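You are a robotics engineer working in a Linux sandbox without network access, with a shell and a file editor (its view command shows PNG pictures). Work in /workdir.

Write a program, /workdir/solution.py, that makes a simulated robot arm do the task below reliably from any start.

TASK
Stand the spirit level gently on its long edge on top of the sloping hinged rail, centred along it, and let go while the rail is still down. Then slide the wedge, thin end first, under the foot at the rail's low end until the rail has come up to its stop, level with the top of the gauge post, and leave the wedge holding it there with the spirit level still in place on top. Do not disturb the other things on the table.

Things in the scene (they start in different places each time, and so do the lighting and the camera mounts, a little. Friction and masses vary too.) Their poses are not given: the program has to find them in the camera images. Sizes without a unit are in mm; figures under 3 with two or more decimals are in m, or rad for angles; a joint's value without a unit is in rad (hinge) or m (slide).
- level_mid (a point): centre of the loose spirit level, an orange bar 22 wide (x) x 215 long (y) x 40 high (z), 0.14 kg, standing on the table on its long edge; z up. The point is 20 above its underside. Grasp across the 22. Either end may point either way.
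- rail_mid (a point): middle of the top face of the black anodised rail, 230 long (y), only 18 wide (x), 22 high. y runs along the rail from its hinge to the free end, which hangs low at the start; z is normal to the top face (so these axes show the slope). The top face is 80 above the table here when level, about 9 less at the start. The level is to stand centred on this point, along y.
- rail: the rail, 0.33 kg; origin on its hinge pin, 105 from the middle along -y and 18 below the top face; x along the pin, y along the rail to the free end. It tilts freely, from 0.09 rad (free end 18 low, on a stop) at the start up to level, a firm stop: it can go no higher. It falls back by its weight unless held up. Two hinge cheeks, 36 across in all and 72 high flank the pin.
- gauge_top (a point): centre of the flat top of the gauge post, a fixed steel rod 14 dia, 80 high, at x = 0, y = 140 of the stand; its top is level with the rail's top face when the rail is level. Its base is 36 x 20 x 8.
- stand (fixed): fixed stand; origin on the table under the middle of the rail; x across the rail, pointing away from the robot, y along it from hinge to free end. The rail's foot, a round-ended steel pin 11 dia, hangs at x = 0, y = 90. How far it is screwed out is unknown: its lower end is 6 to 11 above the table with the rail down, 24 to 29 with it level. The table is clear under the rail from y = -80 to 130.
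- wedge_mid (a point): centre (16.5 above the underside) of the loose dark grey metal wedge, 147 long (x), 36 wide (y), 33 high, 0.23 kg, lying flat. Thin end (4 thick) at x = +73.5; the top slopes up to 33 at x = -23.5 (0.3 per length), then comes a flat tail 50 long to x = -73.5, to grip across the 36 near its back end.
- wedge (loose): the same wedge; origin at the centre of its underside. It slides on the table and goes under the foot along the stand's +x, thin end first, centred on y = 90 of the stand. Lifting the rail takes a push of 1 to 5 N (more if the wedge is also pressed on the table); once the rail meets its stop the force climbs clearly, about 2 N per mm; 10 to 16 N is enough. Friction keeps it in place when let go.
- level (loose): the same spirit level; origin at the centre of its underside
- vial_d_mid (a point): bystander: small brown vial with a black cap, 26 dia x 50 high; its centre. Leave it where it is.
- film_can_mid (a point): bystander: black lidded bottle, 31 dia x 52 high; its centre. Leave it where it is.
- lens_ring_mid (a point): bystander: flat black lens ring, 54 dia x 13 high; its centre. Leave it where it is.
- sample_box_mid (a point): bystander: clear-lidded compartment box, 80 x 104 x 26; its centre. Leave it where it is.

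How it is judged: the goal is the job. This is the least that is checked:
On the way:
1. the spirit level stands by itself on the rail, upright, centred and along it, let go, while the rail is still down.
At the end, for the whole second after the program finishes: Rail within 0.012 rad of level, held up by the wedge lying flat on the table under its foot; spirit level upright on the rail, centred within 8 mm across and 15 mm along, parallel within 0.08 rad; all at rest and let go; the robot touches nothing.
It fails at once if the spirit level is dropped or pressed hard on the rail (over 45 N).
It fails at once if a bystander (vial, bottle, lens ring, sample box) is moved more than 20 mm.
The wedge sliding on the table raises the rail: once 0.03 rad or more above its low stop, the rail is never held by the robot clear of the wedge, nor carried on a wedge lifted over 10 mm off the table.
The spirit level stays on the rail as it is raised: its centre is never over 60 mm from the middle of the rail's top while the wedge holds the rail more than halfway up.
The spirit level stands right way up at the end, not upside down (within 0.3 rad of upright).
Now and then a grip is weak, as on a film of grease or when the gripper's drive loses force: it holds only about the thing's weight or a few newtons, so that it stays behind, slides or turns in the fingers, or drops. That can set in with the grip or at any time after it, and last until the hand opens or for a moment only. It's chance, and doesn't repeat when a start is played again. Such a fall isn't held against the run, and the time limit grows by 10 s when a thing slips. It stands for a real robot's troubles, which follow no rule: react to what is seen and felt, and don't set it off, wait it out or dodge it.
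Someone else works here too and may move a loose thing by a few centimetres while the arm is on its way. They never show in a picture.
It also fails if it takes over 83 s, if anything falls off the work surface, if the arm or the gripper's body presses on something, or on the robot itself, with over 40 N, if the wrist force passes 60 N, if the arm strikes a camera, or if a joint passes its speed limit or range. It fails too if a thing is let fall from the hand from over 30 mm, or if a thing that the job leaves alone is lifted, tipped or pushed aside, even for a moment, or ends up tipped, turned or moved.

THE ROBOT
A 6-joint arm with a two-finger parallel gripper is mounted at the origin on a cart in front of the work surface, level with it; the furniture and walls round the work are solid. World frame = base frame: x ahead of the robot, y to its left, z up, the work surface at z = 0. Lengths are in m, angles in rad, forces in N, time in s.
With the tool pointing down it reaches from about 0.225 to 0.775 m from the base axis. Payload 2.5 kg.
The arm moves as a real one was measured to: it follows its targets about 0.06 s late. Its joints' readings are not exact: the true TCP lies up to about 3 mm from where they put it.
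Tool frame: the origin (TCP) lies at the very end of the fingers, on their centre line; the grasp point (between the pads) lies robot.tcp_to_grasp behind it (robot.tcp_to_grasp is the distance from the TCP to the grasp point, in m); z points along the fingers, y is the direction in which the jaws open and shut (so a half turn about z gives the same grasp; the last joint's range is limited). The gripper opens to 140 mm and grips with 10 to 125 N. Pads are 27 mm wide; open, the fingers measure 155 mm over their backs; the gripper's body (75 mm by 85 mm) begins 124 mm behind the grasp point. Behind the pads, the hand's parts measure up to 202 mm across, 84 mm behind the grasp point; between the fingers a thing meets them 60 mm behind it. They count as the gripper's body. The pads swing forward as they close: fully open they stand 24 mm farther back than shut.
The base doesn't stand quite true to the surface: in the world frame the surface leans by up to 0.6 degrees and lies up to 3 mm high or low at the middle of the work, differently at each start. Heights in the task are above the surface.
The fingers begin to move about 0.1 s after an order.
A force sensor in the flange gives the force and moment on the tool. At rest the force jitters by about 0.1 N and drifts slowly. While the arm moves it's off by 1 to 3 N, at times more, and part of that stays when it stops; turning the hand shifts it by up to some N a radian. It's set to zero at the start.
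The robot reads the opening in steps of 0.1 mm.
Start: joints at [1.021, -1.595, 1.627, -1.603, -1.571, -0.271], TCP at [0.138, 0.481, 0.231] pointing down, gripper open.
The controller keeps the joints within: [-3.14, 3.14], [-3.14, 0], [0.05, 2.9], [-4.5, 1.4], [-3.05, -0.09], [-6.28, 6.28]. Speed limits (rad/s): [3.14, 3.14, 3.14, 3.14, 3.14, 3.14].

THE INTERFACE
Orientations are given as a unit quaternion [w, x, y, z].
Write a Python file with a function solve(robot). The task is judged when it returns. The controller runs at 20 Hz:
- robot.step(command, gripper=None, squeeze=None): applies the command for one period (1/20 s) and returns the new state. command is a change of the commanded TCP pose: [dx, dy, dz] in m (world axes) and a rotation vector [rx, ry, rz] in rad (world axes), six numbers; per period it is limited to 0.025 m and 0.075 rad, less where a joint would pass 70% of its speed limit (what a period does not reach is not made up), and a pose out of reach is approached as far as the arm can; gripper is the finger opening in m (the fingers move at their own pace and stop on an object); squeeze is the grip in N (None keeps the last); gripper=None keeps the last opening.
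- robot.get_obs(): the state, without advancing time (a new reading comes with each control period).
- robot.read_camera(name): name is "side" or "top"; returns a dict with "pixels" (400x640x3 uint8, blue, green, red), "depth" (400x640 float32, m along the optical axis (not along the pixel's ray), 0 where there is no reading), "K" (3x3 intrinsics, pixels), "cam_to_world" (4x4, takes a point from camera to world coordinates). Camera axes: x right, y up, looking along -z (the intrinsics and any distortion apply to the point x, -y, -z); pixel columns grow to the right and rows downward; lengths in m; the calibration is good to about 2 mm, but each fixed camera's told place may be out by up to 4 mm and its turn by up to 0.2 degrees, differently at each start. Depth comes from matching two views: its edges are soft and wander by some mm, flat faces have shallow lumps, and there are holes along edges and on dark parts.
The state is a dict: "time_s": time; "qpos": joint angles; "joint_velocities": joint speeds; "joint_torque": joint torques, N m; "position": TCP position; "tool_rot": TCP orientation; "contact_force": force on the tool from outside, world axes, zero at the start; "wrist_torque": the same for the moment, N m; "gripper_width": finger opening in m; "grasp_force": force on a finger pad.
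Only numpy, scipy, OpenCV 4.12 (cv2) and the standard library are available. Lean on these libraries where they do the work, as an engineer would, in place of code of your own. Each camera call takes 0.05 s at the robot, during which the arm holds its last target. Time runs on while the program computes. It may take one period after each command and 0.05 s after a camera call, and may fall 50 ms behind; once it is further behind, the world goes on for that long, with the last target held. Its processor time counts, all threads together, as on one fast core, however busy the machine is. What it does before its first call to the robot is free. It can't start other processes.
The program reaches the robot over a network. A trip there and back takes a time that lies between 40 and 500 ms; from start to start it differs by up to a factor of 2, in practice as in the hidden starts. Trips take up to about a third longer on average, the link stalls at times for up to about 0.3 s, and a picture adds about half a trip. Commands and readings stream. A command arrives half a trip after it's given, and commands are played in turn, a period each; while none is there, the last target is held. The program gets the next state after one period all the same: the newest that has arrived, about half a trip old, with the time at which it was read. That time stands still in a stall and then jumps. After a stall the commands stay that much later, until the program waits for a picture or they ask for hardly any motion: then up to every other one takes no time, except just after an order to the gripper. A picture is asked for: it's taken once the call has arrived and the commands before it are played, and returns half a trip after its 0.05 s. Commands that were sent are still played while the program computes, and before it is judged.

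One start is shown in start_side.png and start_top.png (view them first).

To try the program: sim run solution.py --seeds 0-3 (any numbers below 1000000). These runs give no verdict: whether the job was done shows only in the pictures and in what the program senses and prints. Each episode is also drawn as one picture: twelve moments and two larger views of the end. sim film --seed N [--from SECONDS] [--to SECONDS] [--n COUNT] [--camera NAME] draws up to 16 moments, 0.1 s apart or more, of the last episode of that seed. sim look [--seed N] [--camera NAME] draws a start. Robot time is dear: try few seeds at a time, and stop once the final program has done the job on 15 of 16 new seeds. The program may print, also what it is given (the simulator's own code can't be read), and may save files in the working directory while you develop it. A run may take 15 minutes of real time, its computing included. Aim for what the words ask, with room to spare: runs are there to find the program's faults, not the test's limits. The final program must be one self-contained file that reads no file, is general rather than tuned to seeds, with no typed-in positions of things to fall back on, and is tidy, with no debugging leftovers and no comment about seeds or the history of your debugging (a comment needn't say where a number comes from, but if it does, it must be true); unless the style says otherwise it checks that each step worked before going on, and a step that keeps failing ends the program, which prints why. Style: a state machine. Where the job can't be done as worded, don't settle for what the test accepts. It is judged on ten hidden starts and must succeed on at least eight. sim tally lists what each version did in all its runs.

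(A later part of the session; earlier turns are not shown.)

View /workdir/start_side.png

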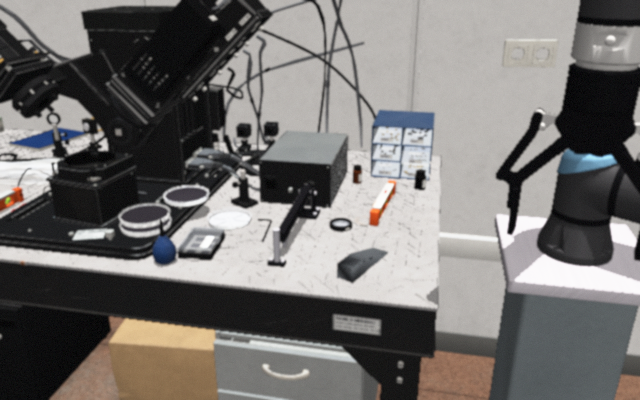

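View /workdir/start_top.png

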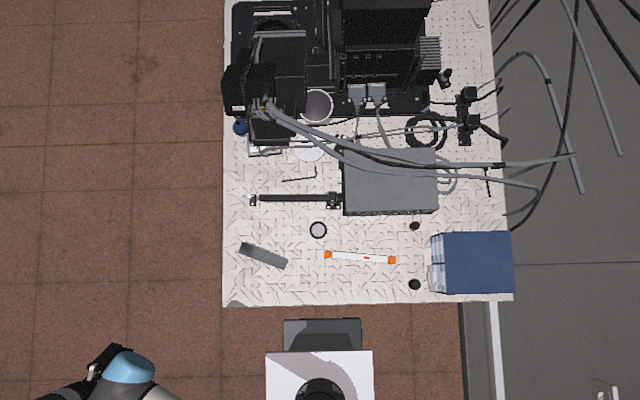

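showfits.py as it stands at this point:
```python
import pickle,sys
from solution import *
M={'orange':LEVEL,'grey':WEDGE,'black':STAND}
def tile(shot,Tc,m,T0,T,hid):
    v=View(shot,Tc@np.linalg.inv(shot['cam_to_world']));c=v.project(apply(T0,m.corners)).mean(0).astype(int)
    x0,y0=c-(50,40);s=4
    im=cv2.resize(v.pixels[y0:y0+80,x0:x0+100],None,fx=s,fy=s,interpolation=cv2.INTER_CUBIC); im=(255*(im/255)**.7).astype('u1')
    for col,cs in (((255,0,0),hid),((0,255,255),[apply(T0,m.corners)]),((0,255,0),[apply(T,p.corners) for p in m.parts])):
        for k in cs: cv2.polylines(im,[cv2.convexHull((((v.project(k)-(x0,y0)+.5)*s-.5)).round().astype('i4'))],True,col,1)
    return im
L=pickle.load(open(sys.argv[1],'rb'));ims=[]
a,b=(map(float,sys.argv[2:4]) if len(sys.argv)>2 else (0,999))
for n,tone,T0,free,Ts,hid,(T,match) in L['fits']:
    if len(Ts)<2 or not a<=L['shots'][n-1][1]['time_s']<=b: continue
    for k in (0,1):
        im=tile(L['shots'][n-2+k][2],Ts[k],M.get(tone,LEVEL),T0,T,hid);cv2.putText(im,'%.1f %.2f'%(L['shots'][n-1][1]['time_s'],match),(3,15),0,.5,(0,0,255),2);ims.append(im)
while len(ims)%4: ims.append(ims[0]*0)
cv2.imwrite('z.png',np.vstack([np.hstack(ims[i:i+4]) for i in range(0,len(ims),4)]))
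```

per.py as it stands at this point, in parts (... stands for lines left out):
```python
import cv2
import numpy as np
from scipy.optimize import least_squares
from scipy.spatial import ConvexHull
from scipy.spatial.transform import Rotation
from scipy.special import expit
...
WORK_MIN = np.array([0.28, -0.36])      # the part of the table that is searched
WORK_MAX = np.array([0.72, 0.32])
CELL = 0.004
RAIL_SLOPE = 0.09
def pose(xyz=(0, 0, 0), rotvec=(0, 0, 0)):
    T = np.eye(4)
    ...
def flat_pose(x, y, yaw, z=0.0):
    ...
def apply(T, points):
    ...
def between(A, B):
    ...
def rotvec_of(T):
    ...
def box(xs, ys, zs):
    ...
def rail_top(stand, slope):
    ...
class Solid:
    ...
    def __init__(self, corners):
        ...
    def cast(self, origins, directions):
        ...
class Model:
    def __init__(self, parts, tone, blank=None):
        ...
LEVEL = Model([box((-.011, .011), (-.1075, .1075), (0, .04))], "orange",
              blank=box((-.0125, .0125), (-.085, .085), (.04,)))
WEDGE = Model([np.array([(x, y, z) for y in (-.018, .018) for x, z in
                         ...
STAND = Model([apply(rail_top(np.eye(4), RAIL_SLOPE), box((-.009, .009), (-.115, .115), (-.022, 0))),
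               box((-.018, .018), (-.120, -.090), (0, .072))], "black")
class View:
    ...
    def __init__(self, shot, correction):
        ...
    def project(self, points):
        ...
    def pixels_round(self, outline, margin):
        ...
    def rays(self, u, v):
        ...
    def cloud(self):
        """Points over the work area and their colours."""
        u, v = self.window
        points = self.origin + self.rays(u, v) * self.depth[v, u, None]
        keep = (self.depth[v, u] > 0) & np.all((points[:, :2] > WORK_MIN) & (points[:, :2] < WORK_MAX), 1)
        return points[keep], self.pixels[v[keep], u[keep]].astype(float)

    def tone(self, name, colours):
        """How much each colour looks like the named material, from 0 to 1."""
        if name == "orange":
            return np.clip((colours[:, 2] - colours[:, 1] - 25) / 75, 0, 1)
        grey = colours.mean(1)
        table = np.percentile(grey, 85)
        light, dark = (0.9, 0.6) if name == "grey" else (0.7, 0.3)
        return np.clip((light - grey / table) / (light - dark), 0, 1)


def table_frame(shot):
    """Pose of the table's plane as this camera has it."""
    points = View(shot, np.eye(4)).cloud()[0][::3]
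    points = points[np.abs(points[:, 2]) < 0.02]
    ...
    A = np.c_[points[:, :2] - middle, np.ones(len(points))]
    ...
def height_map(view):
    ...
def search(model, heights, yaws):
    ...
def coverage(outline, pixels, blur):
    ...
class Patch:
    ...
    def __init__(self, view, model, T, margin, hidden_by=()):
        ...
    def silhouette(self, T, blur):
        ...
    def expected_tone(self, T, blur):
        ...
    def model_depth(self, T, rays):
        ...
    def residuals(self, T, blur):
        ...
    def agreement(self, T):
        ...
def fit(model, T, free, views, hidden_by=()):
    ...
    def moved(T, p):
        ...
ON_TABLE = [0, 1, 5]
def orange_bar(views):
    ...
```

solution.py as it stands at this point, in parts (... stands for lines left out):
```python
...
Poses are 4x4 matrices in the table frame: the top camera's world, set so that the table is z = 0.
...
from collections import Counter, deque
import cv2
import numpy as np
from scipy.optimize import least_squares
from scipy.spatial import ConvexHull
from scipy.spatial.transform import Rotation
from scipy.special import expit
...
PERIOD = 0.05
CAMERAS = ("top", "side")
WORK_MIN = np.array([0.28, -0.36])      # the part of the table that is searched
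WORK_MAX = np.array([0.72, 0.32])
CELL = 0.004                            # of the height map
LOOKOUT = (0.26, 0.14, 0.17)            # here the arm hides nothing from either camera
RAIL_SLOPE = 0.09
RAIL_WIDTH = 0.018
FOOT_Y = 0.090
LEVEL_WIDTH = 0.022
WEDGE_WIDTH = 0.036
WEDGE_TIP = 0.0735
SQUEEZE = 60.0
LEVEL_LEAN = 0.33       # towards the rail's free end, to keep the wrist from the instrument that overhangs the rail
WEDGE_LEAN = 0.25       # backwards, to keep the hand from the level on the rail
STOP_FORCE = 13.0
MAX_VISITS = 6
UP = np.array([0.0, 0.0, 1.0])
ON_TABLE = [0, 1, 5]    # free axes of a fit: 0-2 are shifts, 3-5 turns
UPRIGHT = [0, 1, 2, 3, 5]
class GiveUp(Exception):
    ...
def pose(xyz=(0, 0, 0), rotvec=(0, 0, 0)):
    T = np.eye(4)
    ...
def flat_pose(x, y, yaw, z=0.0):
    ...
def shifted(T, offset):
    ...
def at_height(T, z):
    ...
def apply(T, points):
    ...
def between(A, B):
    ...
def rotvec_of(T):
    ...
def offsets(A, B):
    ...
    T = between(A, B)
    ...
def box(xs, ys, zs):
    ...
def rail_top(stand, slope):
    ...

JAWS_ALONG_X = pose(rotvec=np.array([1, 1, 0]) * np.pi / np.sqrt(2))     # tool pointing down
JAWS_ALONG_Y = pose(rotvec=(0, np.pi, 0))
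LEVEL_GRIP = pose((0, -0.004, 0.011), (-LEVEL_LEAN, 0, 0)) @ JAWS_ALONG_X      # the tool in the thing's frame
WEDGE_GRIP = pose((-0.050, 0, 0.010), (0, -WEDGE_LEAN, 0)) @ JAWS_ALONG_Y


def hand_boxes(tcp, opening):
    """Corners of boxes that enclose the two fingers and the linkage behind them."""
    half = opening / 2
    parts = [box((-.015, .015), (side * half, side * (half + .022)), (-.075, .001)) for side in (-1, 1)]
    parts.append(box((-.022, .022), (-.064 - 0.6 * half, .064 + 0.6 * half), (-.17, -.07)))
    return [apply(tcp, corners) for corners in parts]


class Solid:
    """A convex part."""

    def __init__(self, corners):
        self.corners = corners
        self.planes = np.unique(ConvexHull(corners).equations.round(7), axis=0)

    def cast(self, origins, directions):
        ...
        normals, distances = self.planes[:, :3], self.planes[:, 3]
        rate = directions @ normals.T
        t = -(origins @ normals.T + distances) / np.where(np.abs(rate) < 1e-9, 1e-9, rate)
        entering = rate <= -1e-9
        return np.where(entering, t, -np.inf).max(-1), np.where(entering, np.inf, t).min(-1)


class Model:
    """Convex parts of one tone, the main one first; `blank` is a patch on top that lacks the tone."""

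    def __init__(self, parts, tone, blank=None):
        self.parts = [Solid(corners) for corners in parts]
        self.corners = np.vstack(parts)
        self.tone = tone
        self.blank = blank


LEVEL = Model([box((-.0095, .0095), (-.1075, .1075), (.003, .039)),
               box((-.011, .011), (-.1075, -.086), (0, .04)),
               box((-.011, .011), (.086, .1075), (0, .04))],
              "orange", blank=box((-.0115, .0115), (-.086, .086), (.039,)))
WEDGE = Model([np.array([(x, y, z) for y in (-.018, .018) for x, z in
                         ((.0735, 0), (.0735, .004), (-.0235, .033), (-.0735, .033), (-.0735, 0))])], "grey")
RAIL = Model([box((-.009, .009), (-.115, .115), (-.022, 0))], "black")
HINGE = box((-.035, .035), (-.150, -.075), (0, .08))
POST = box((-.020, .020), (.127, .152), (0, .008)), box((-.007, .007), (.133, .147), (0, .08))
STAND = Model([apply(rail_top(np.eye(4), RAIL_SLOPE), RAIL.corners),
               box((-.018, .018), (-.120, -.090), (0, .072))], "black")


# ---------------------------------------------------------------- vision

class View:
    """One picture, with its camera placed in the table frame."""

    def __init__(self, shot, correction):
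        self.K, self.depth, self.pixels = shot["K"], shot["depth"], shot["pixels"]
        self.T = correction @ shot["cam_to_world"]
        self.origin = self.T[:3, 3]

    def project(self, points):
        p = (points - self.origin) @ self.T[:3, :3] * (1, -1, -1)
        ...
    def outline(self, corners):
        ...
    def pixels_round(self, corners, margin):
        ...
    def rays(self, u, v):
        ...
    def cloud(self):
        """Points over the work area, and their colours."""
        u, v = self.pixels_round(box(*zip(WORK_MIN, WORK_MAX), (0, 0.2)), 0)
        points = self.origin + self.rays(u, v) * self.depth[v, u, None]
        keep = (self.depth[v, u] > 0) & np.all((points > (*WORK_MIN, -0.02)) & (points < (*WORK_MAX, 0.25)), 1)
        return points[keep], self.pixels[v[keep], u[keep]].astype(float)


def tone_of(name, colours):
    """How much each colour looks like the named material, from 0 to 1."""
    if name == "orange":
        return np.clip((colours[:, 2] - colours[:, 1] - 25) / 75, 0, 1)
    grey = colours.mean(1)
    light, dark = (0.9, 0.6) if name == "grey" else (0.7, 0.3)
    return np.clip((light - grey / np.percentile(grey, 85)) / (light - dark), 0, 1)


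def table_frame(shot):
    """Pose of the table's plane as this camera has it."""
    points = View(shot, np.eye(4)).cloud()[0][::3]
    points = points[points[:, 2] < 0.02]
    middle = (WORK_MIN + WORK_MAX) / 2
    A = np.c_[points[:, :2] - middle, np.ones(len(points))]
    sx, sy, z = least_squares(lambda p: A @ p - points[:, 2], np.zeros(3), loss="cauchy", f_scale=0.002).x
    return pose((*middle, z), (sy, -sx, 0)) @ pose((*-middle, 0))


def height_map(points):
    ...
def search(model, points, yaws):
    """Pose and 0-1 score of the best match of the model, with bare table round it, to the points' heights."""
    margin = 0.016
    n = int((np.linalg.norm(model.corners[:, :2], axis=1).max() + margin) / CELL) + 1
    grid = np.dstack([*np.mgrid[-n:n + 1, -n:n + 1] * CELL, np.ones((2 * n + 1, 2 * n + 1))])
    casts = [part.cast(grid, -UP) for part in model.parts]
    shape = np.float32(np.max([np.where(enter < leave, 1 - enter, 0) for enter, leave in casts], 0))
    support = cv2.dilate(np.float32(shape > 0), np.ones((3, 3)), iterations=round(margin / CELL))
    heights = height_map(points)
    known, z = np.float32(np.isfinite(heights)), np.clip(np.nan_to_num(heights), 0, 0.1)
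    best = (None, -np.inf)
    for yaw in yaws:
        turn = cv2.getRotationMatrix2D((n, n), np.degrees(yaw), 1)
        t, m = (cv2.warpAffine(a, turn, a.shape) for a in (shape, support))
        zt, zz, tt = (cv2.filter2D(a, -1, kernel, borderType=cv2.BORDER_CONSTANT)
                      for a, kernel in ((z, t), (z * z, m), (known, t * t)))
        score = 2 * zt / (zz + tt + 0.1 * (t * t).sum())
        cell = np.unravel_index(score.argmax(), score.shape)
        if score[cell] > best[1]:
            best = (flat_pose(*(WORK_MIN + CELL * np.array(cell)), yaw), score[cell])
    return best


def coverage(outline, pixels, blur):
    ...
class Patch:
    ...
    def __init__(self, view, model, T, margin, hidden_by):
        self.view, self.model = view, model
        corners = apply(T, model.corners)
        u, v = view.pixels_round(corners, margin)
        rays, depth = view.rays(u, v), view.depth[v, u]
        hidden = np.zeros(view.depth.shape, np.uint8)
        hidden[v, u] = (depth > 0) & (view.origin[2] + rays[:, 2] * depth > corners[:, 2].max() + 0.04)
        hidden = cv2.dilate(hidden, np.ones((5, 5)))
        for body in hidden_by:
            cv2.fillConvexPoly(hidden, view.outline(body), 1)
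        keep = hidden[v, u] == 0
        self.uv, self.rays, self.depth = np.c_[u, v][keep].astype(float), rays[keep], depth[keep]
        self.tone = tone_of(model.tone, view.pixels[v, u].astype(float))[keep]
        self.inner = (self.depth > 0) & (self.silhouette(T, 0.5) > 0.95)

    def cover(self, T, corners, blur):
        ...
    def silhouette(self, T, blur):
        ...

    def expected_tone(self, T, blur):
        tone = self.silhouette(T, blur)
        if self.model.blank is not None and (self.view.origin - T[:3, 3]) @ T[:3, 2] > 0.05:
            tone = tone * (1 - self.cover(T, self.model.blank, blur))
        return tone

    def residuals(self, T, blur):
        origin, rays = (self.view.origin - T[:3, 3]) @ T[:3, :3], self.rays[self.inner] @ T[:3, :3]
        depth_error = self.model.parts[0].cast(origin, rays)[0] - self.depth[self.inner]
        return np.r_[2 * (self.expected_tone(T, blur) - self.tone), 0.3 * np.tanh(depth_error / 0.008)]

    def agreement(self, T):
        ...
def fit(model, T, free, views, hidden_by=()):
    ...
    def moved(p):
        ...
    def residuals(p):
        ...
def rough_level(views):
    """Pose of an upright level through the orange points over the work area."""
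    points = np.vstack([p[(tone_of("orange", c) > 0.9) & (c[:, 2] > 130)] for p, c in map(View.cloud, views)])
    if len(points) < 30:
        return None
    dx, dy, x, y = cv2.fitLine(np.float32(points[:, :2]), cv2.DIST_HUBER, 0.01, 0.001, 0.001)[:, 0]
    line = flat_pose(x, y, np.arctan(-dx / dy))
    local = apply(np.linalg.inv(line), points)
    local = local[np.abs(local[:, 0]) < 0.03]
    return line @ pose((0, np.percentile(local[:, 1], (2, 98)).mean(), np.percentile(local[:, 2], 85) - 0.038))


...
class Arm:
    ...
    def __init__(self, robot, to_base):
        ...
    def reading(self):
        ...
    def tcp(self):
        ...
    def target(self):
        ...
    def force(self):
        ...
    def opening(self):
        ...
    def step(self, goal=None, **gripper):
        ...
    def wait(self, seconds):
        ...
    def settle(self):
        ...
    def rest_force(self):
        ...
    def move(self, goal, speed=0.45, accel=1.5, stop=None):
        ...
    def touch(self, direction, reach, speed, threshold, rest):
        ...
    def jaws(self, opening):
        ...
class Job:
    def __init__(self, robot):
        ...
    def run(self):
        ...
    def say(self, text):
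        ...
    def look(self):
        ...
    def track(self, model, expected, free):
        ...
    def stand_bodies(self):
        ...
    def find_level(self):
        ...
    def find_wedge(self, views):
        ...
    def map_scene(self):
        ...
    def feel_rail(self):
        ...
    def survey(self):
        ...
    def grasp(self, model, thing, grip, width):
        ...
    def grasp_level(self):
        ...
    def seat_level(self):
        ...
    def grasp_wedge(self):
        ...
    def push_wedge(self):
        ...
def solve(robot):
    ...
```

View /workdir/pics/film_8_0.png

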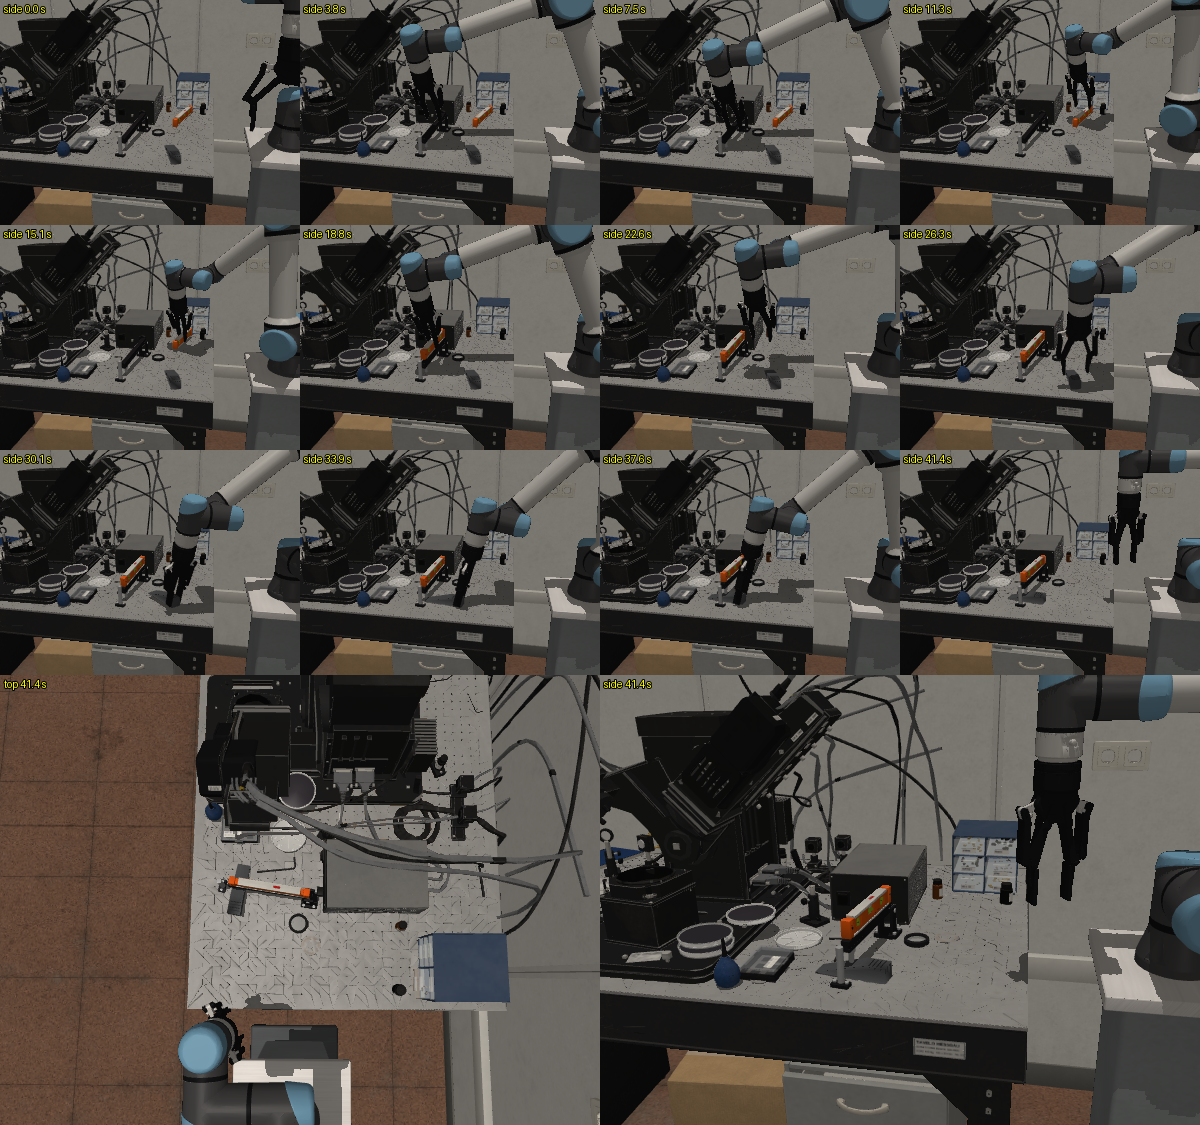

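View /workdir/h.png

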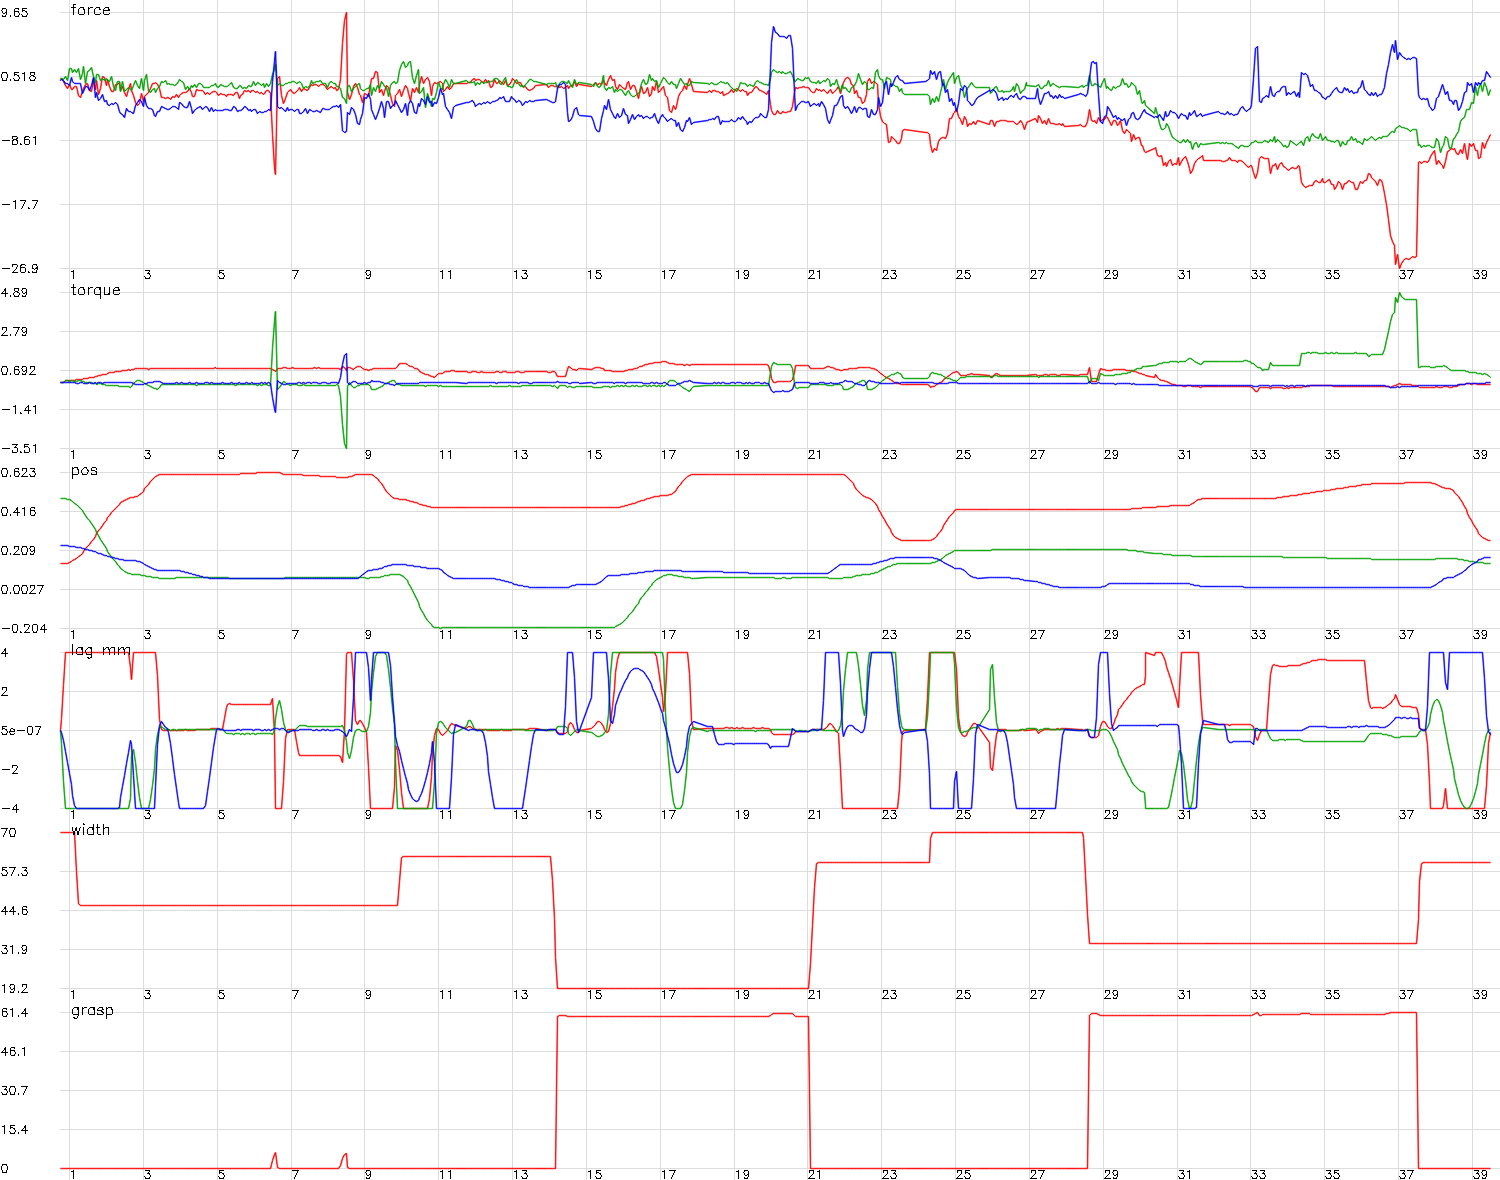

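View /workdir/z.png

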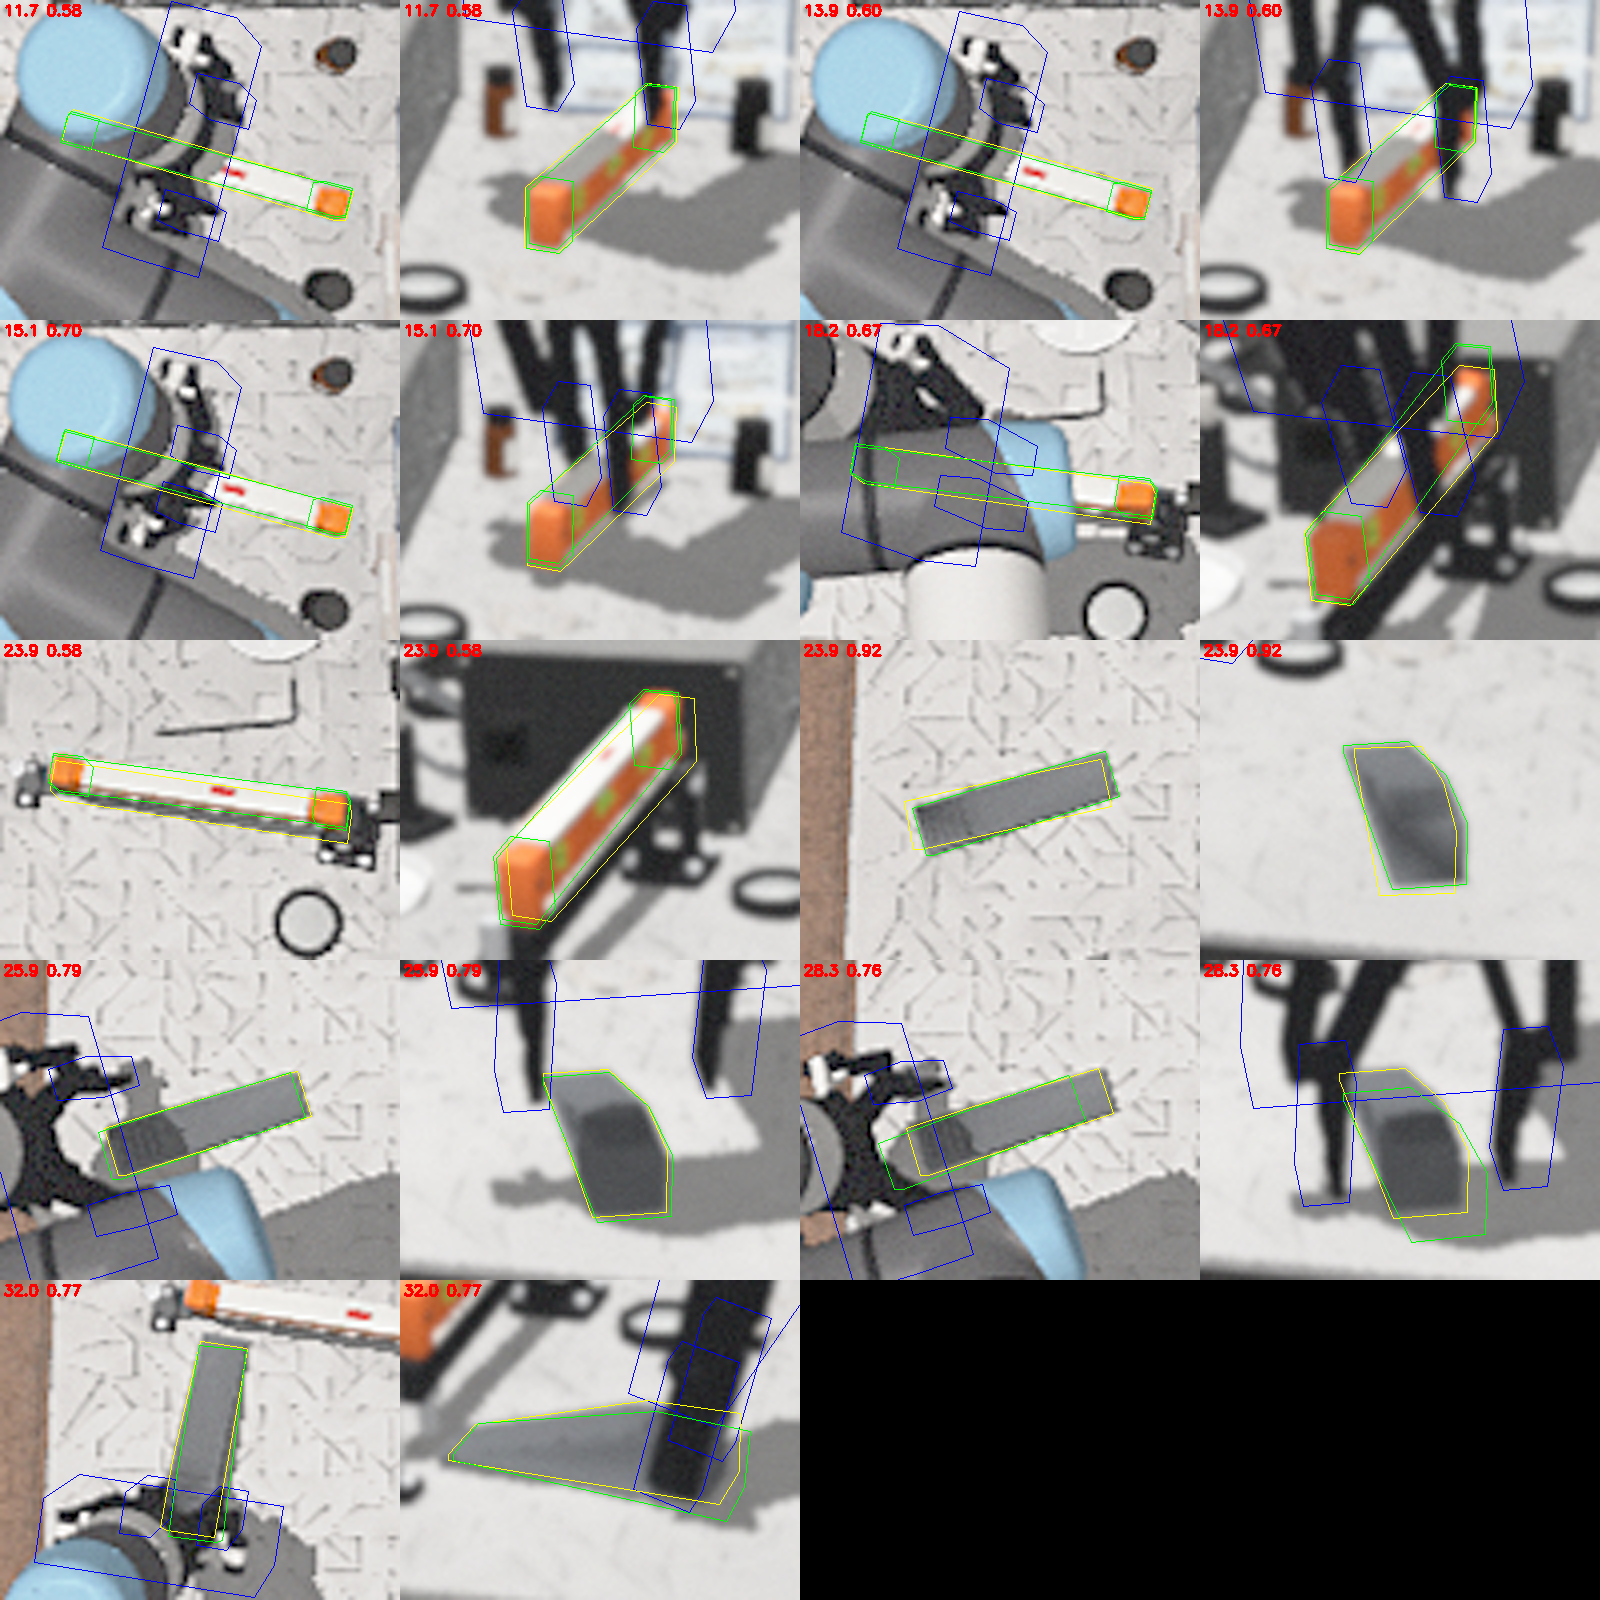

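```bash
cd /workdir; cat > t3.py <<'E'
import pickle,glob
from solution import *
ims=[]
for fn in sorted(glob.glob('logs/*')):
    L=pickle.load(open(fn,'rb'))
    for n,tone,T0,free,Ts,hid,(T,match) in L['fits']:
        if len(Ts)==2 and tone=='orange' and not hid:
            for k in (0,1):
                shot=L['shots'][n-2+k][2];v=View(shot,Ts[k]@np.linalg.inv(shot['cam_to_world']))
                a,y=np.mgrid[-.02:.06:.0005,-.13:.13:.0005]
                P=np.stack([a*0-.011,y,.04-a],-1) if k else np.stack([.02-a,y,a*0+.04],-1)
                uv=v.project(apply(T,P.reshape(-1,3))).reshape(*a.shape,2).astype('f4')
                im=cv2.remap(v.pixels,uv[...,0],uv[...,1],cv2.INTER_CUBIC)
                cv2.rectangle(im,(45,40 if k else 58),(475,120 if k else 102),(0,255,0));ims.append(im)
cv2.imwrite('z.png',np.vstack([np.hstack(ims[i:i+2]) for i in range(0,len(ims),2)]))
for fn in sorted(glob.glob('data/c*.pkl')):
    d=pickle.load(open(fn,'rb'))
    o=[]
    for c in CAMERAS:
        p,col=View(d[c][0],np.linalg.inv(table_frame(d[c][0]))).cloud();g=col.mean(1);t=np.percentile(g,75)
        o+=[round(t),np.percentile(g[(p[:,2]>.06)&(p[:,2]<.09)&(p[:,1]>0)&(p[:,1]<.15)&(p[:,0]<.64)]/t,(20,50,80)).round(2),np.percentile(g[(p[:,2]>.018)&(p[:,1]>0.05)&(p[:,0]<.5)]/t,(20,50,90)).round(2)]
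    print(*o)
E
python3 t3.py
```

View /workdir/z.png

```text
200 [0.34 0.37 0.39] [0.39 0.47 0.61] 196 [0.09 0.14 0.15] [0.24 0.32 0.47]
219 [0.3  0.33 0.36] [0.37 0.46 0.5 ] 219 [0.16 0.17 0.18] [0.27 0.36 0.48]
205 [0.25 0.28 0.3 ] [0.4  0.48 0.53] 203 [0.13 0.15 0.17] [0.29 0.36 0.5 ]
186 [0.2  0.23 0.25] [0.44 0.56 0.59] 213 [0.14 0.15 0.16] [0.24 0.36 0.53]
229 [0.24 0.27 0.3 ] [0.36 0.46 0.5 ] 242 [0.08 0.15 0.17] [0.18 0.28 0.48]
230 [0.23 0.25 0.27] [0.37 0.5  0.54] 210 [0.18 0.21 0.23] [0.31 0.38 0.49]
```

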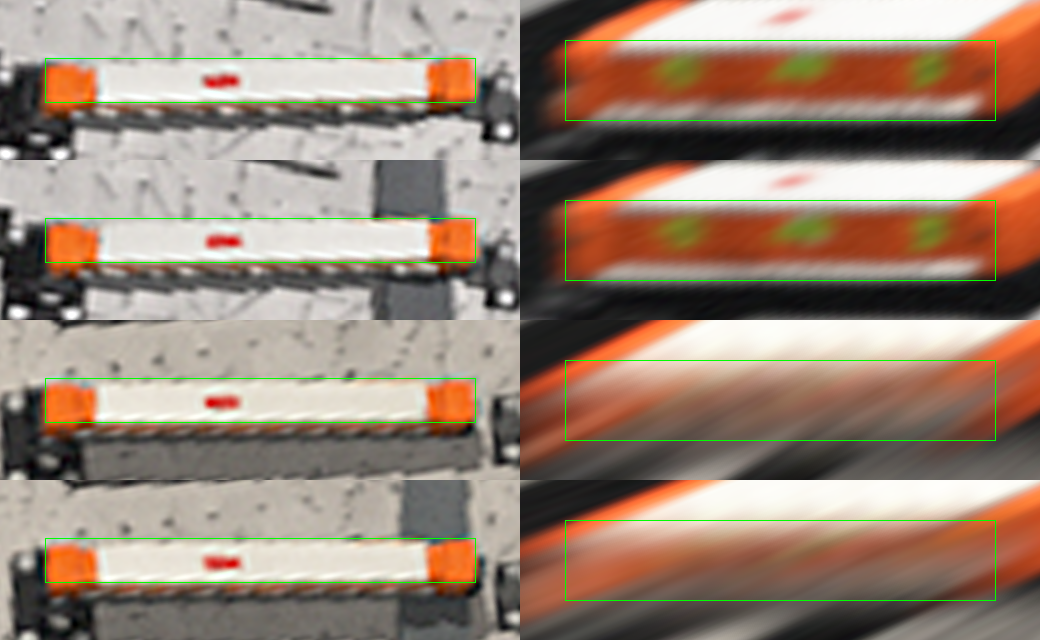

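```bash
cd /workdir; cp solution.py v1.py; python3 - <<'E'
s=open('solution.py').read()
def rep(a,b):
    global s
    assert s.count(a)==1,a
    s=s.replace(a,b)
def span(a,b,new):
    global s
    i=s.index(a); j=s.index(b,i) if b else len(s)
    s=s[:i]+new+s[j:]
span('def hand_boxes','class Solid','''def finger_boxes(tcp, opening):
    """Corners of the boxes that enclose the two fingers."""
    half = opening / 2
    return [apply(tcp, box((-.015, .015), (side * half, side * (half + .016)), (-.075, .001))) for side in (-1, 1)]


def hand_hits(tcp, opening, points):
    """How many of the points lie in the fingers, in the linkage behind them, or in their way down."""
    x, y, z = np.abs(apply(np.linalg.inv(tcp), points)).T
    above = apply(np.linalg.inv(tcp), points)[:, 2] < 0.002
    half = opening / 2
    fingers = (x < 0.018) & (y > half - 0.003) & (y < half + 0.018)
    linkage = (x < 0.028) & (y < 0.070 + 0.55 * half) & (z > 0.06)
    return np.count_nonzero(above & (fingers | linkage))


''')
span('class Model','# ---------------------------------------------------------------- vision','''class Model:
    """Convex parts of one tone; `blank` is a part on top of them that lacks the tone."""

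    def __init__(self, parts, tone, blank=None):
        self.parts = [Solid(corners) for corners in parts]
        self.corners = np.vstack(parts)
        self.bulk = Solid(self.corners)
        self.tone = tone
        self.blank = blank


LEVEL = Model([box((-.009, .009), (-.084, .084), (.008, .036)),
               box((-.011, .011), (-.1075, -.084), (0, .04)),
               box((-.011, .011), (.084, .1075), (0, .04))],
              "orange", blank=box((-.011, .011), (-.084, .084), (.036, .04)))
WEDGE = Model([np.array([(x, y, z) for y in (-.018, .018) for x, z in
                         ((.0735, 0), (.0735, .004), (-.0235, .033), (-.0735, .033), (-.0735, 0))])], "grey")
RAIL = Model([apply(rail_top(np.eye(4), RAIL_SLOPE), box((-.009, .009), (-.115, .115), (-.022, 0)))], "black")
STAND = Model([RAIL.corners, box((-.018, .018), (-.120, -.090), (0, .072))], "black")
FITTINGS = [box((-.035, .035), (-.150, -.075), (0, .08)),       # hinge block
            box((-.020, .020), (.127, .152), (0, .008)),        # gauge post
            box((-.007, .007), (.133, .147), (0, .08))]


''')
rep('''        self.origin = self.T[:3, 3]
''','''        self.origin = self.T[:3, 3]
        x, y, w, h = cv2.boundingRect(self.outline(box(*zip(WORK_MIN, WORK_MAX), (0,))))
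        self.table_grey = np.percentile(self.pixels[max(y, 0):y + h:3, max(x, 0):x + w:3].mean(2), 80)
''')
span('\ndef tone_of','def table_frame','''    def tone(self, name, colours):
        """How much each colour looks like the named material, from 0 to 1."""
        if name == "orange":
            return np.clip((colours[:, 2] - colours[:, 0] - 45) / 80, 0, 1)
        light, dark = (0.9, 0.65) if name == "grey" else (0.65, 0.4)
        return np.clip((light - colours.mean(1) / self.table_grey) / (light - dark), 0, 1)


''')
rep('corners[:, 2].max() + 0.04)','corners[:, 2].max() + 0.025)')
rep('np.ones((5, 5))','np.ones((3, 3))')
rep('tone_of(model.tone, view.pixels[v, u].astype(float))[keep]','view.tone(model.tone, view.pixels[v, u].astype(float))[keep]')
span('    def residuals(self, T, blur)','def fit(','''    def model_depth(self, T):
        return self.model.bulk.cast((self.view.origin - T[:3, 3]) @ T[:3, :3], self.rays @ T[:3, :3])[0]

    def residuals(self, T, blur):
        tone_error = self.expected_tone(T, blur) - self.tone
        depth_error = self.model_depth(T) - self.depth
        if self.model.tone != "grey":
            return np.r_[2 * tone_error, 0.3 * np.tanh(depth_error[self.inner] / 0.008)]
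        # Shadows are as grey as the wedge, so there only height tells it from the table.
        seen = self.heights(self.depth)
        expected = np.clip(self.heights(self.model_depth(T)), 0, T[2, 3] + 0.035) * self.silhouette(T, 0.7)
        return np.r_[2 * np.maximum(tone_error, 0.05 * tone_error), np.tanh((expected - seen)[self.depth > 0] / 0.02)]

    def heights(self, depth):
        return self.view.origin[2] + self.rays[:, 2] * depth

    def agreement(self, T):
        """Overlap and union, in pixels, of the model with what is seen."""
        expected, seen = self.expected_tone(T, 0.4), self.tone
        if self.model.tone == "grey":
            expected = expected * (self.heights(self.model_depth(T)) > 0.012) * (self.depth > 0)
            seen = seen * (self.heights(self.depth) > 0.012) * (self.depth > 0)
        return np.minimum(expected, seen).sum(), np.maximum(expected, seen).sum()


''')
rep('''    points = np.vstack([p[(tone_of("orange", c) > 0.9) & (c[:, 2] > 130)] for p, c in map(View.cloud, views)])
''','''    points, colours = map(np.vstack, zip(*(view.cloud() for view in views)))
    points = points[(colours[:, 2] - colours[:, 1] > 85) & (colours[:, 2] > 140)]
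''')
open('solution.py','w').write(s)
E
cat > refit.py <<'E'
import pickle,sys,glob
from solution import *
np.set_printoptions(suppress=True,linewidth=200)
M={'orange':LEVEL,'grey':WEDGE,'black':RAIL}
for fn in sys.argv[1:]:
  L=pickle.load(open(fn,'rb'));new=[]
  for n,tone,T0,free,Ts,hid,(T,match) in L['fits']:
    o=L['shots'][n-1][1]
    sh=[L['shots'][n-2+(0 if Tc[2,3]>1 else 1)][2] for Tc in Ts]
    V=[View(s,Tc@np.linalg.inv(s['cam_to_world'])) for s,Tc in zip(sh,Ts)]
    if len(hid)==3 and tone!='black': 
        hid=hid[:2]
    R,m=fit(M[tone],T0,free,V,hid); new.append((n,tone,T0,free,Ts,hid,(R,m)))
    print('%.1f'%o['time_s'],tone,len(Ts),(offsets(T0,T)*1000).round(1),(offsets(T0,R)*1000).round(1),round(m,2))
  L['fits']=new;pickle.dump(L,open('/tmp/refit.pkl','wb'))
E
python3 refit.py logs/225846_1128.pkl logs/225846_1129.pkl; python3 showfits.py /tmp/refit.pkl 14 50
```

View /workdir/z.png

```text
0.2 black 1 [-3.3 -3.6  0.   0.   0.   8. ] [-3.7 -2.6  0.   0.   0.   5.1] 0.82
0.2 black 1 [-0.   2.3  0.   0.   0.  -0.2] [-0.4  2.9  0.   0.   0.  -4. ] 0.83
0.2 grey 1 [ 6.6 -0.2  0.   0.  -0.  86.6] [ 5.9  0.3  0.   0.  -0.  81.7] 0.83
0.2 orange 1 [ 5.5 -1.8  0.   0.   0.  -6.2] [ 5.5 -1.8  0.   0.   0.  -6.7] 0.54
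0.2 orange 1 [-3. -1.  0.  0.  0. -0.] [-4.3 -0.9  0.   0.   0.  -0. ] 0.66
0.2 grey 1 [-2.3 -3.2  0.   0.  -0.   0. ] [-1.9 -3.3  0.   0.  -0.   0. ] 0.91
11.7 orange 2 [ 0.   0.7  0.   0.   0.  16.9] [-1.   0.4  0.   0.   0.  13. ] 0.72
13.9 orange 2 [-0.6  0.2  0.   0.   0.  -5. ] [-1.3 -0.   0.   0.   0.  -8.1] 0.72
15.1 orange 2 [  0.5   1.4   4.4 -15.3  -0.1  10.5] [ 1.4  0.7 -1.3 28.4 -0.  19.3] 0.74
18.2 orange 2 [  0.5  -2.5   6.7 -71.4  -0.3   7.7] [ 1.   0.1 -1.  11.3 -0.  25.2] 0.76
23.9 orange 2 [  7.5   2.2  -0.3 -41.8  -0.   12.7] [  6.9   2.4  -0.5 -35.3  -0.   12.6] 0.7
23.9 grey 2 [ 6.2 -0.3  0.   0.  -0.  83.5] [ 6.  -0.3  0.   0.  -0.  80.2] 0.88
25.9 grey 2 [-4.9 -0.4  0.   0.  -0.  15.1] [-1.1  0.3  0.   0.  -0.  -5. ] 0.84
28.3 grey 2 [-22.2  -1.1   0.    0.   -0.   38.7] [  3.3   0.7   0.    0.   -0.  -20.8] 0.86
32.0 grey 2 [ -2.   -2.1  -5.4  -0.1 -85.   37.6] [  4.6   1.3  -1.8   0.1  29.4 -19.2] 0.87
39.8 orange 2 [ 5.6 11.7  1.3 49.4 -0.   6.8] [ 5.2 12.   0.8 55.7 -0.   7.4] 0.71
39.8 grey 2 [ -3.8  -3.9   0.    0.    0.  -14.9] [ -4.   -3.    0.    0.    0.  -24.5] 0.88
0.2 black 1 [-3.   0.1  0.   0.   0.  54. ] [-3.1  1.2  0.   0.   0.  53.9] 0.77
0.2 black 1 [-0. -0.  0.  0.  0.  0.] [-0.   1.1  0.   0.   0.  -0. ] 0.77
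0.2 grey 1 [ 1.1 -2.9  0.   0.  -0.  32.2] [ 0.7 -0.8  0.   0.  -0.   3.8] 0.85
0.2 orange 1 [-0.1  1.8  0.   0.   0.   6.3] [-0.1  1.9  0.   0.   0.   5.3] 0.57
0.2 orange 1 [ -0.5 -12.3   0.    0.    0.    0. ] [ -0.4 -13.7   0.    0.    0.    0. ] 0.69
0.2 grey 1 [ 6.4  7.1  0.   0.  -0.   0. ] [ 7.4  7.8  0.   0.  -0.   0. ] 0.9
11.4 orange 2 [ -1.    1.2   0.    0.    0.  -10.2] [-0.8  0.3  0.   0.   0.  -6.7] 0.66
13.5 orange 2 [-0.2 -0.   0.   0.   0.  -1.5] [ 0.3 -0.9  0.   0.   0.   4.3] 0.67
14.7 orange 2 [ 1.4  0.   0.3  7.2 -0.   5.3] [ 1.8 -0.4 -0.1 13.  -0.1  7.9] 0.73
17.3 orange 2 [ 2.6 -0.3 -0.7  7.6 -0.  22.9] [ 1.9 -0.8  0.1  7.7 -0.  14.6] 0.71
22.8 orange 2 [  1.4   1.4  -2.3 -46.2  -0.1   2.6] [  1.1   1.7  -1.8 -35.7  -0.1   1. ] 0.65
22.8 grey 2 [ 3.6 -0.9  0.   0.  -0.  23.2] [ 3.9  0.1  0.   0.  -0.  25. ] 0.85
25.2 grey 2 [-1.  -0.1  0.   0.  -0.  -0. ] [-0.4  0.   0.   0.  -0.  19.9] 0.87
27.2 grey 2 [ 0.3  0.7  0.   0.  -0.   2.7] [ 0.7  0.2  0.   0.  -0.  20.3] 0.86
32.8 grey 2 [ 28.6  10.1  -6.3  -0.2 -19.   31.7] [10.9  9.8 -3.  -0.2 14.6 37.3] 0.88
41.5 orange 2 [ 0.9  1.7  1.  36.6  0.  -1.7] [ 0.4  2.4  1.7 47.8  0.1 -4.3] 0.68
41.5 grey 2 [ 0.5 -1.2  0.   0.   0.   3.1] [ 1.1 -1.2  0.   0.   0.   2. ] 0.89
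```

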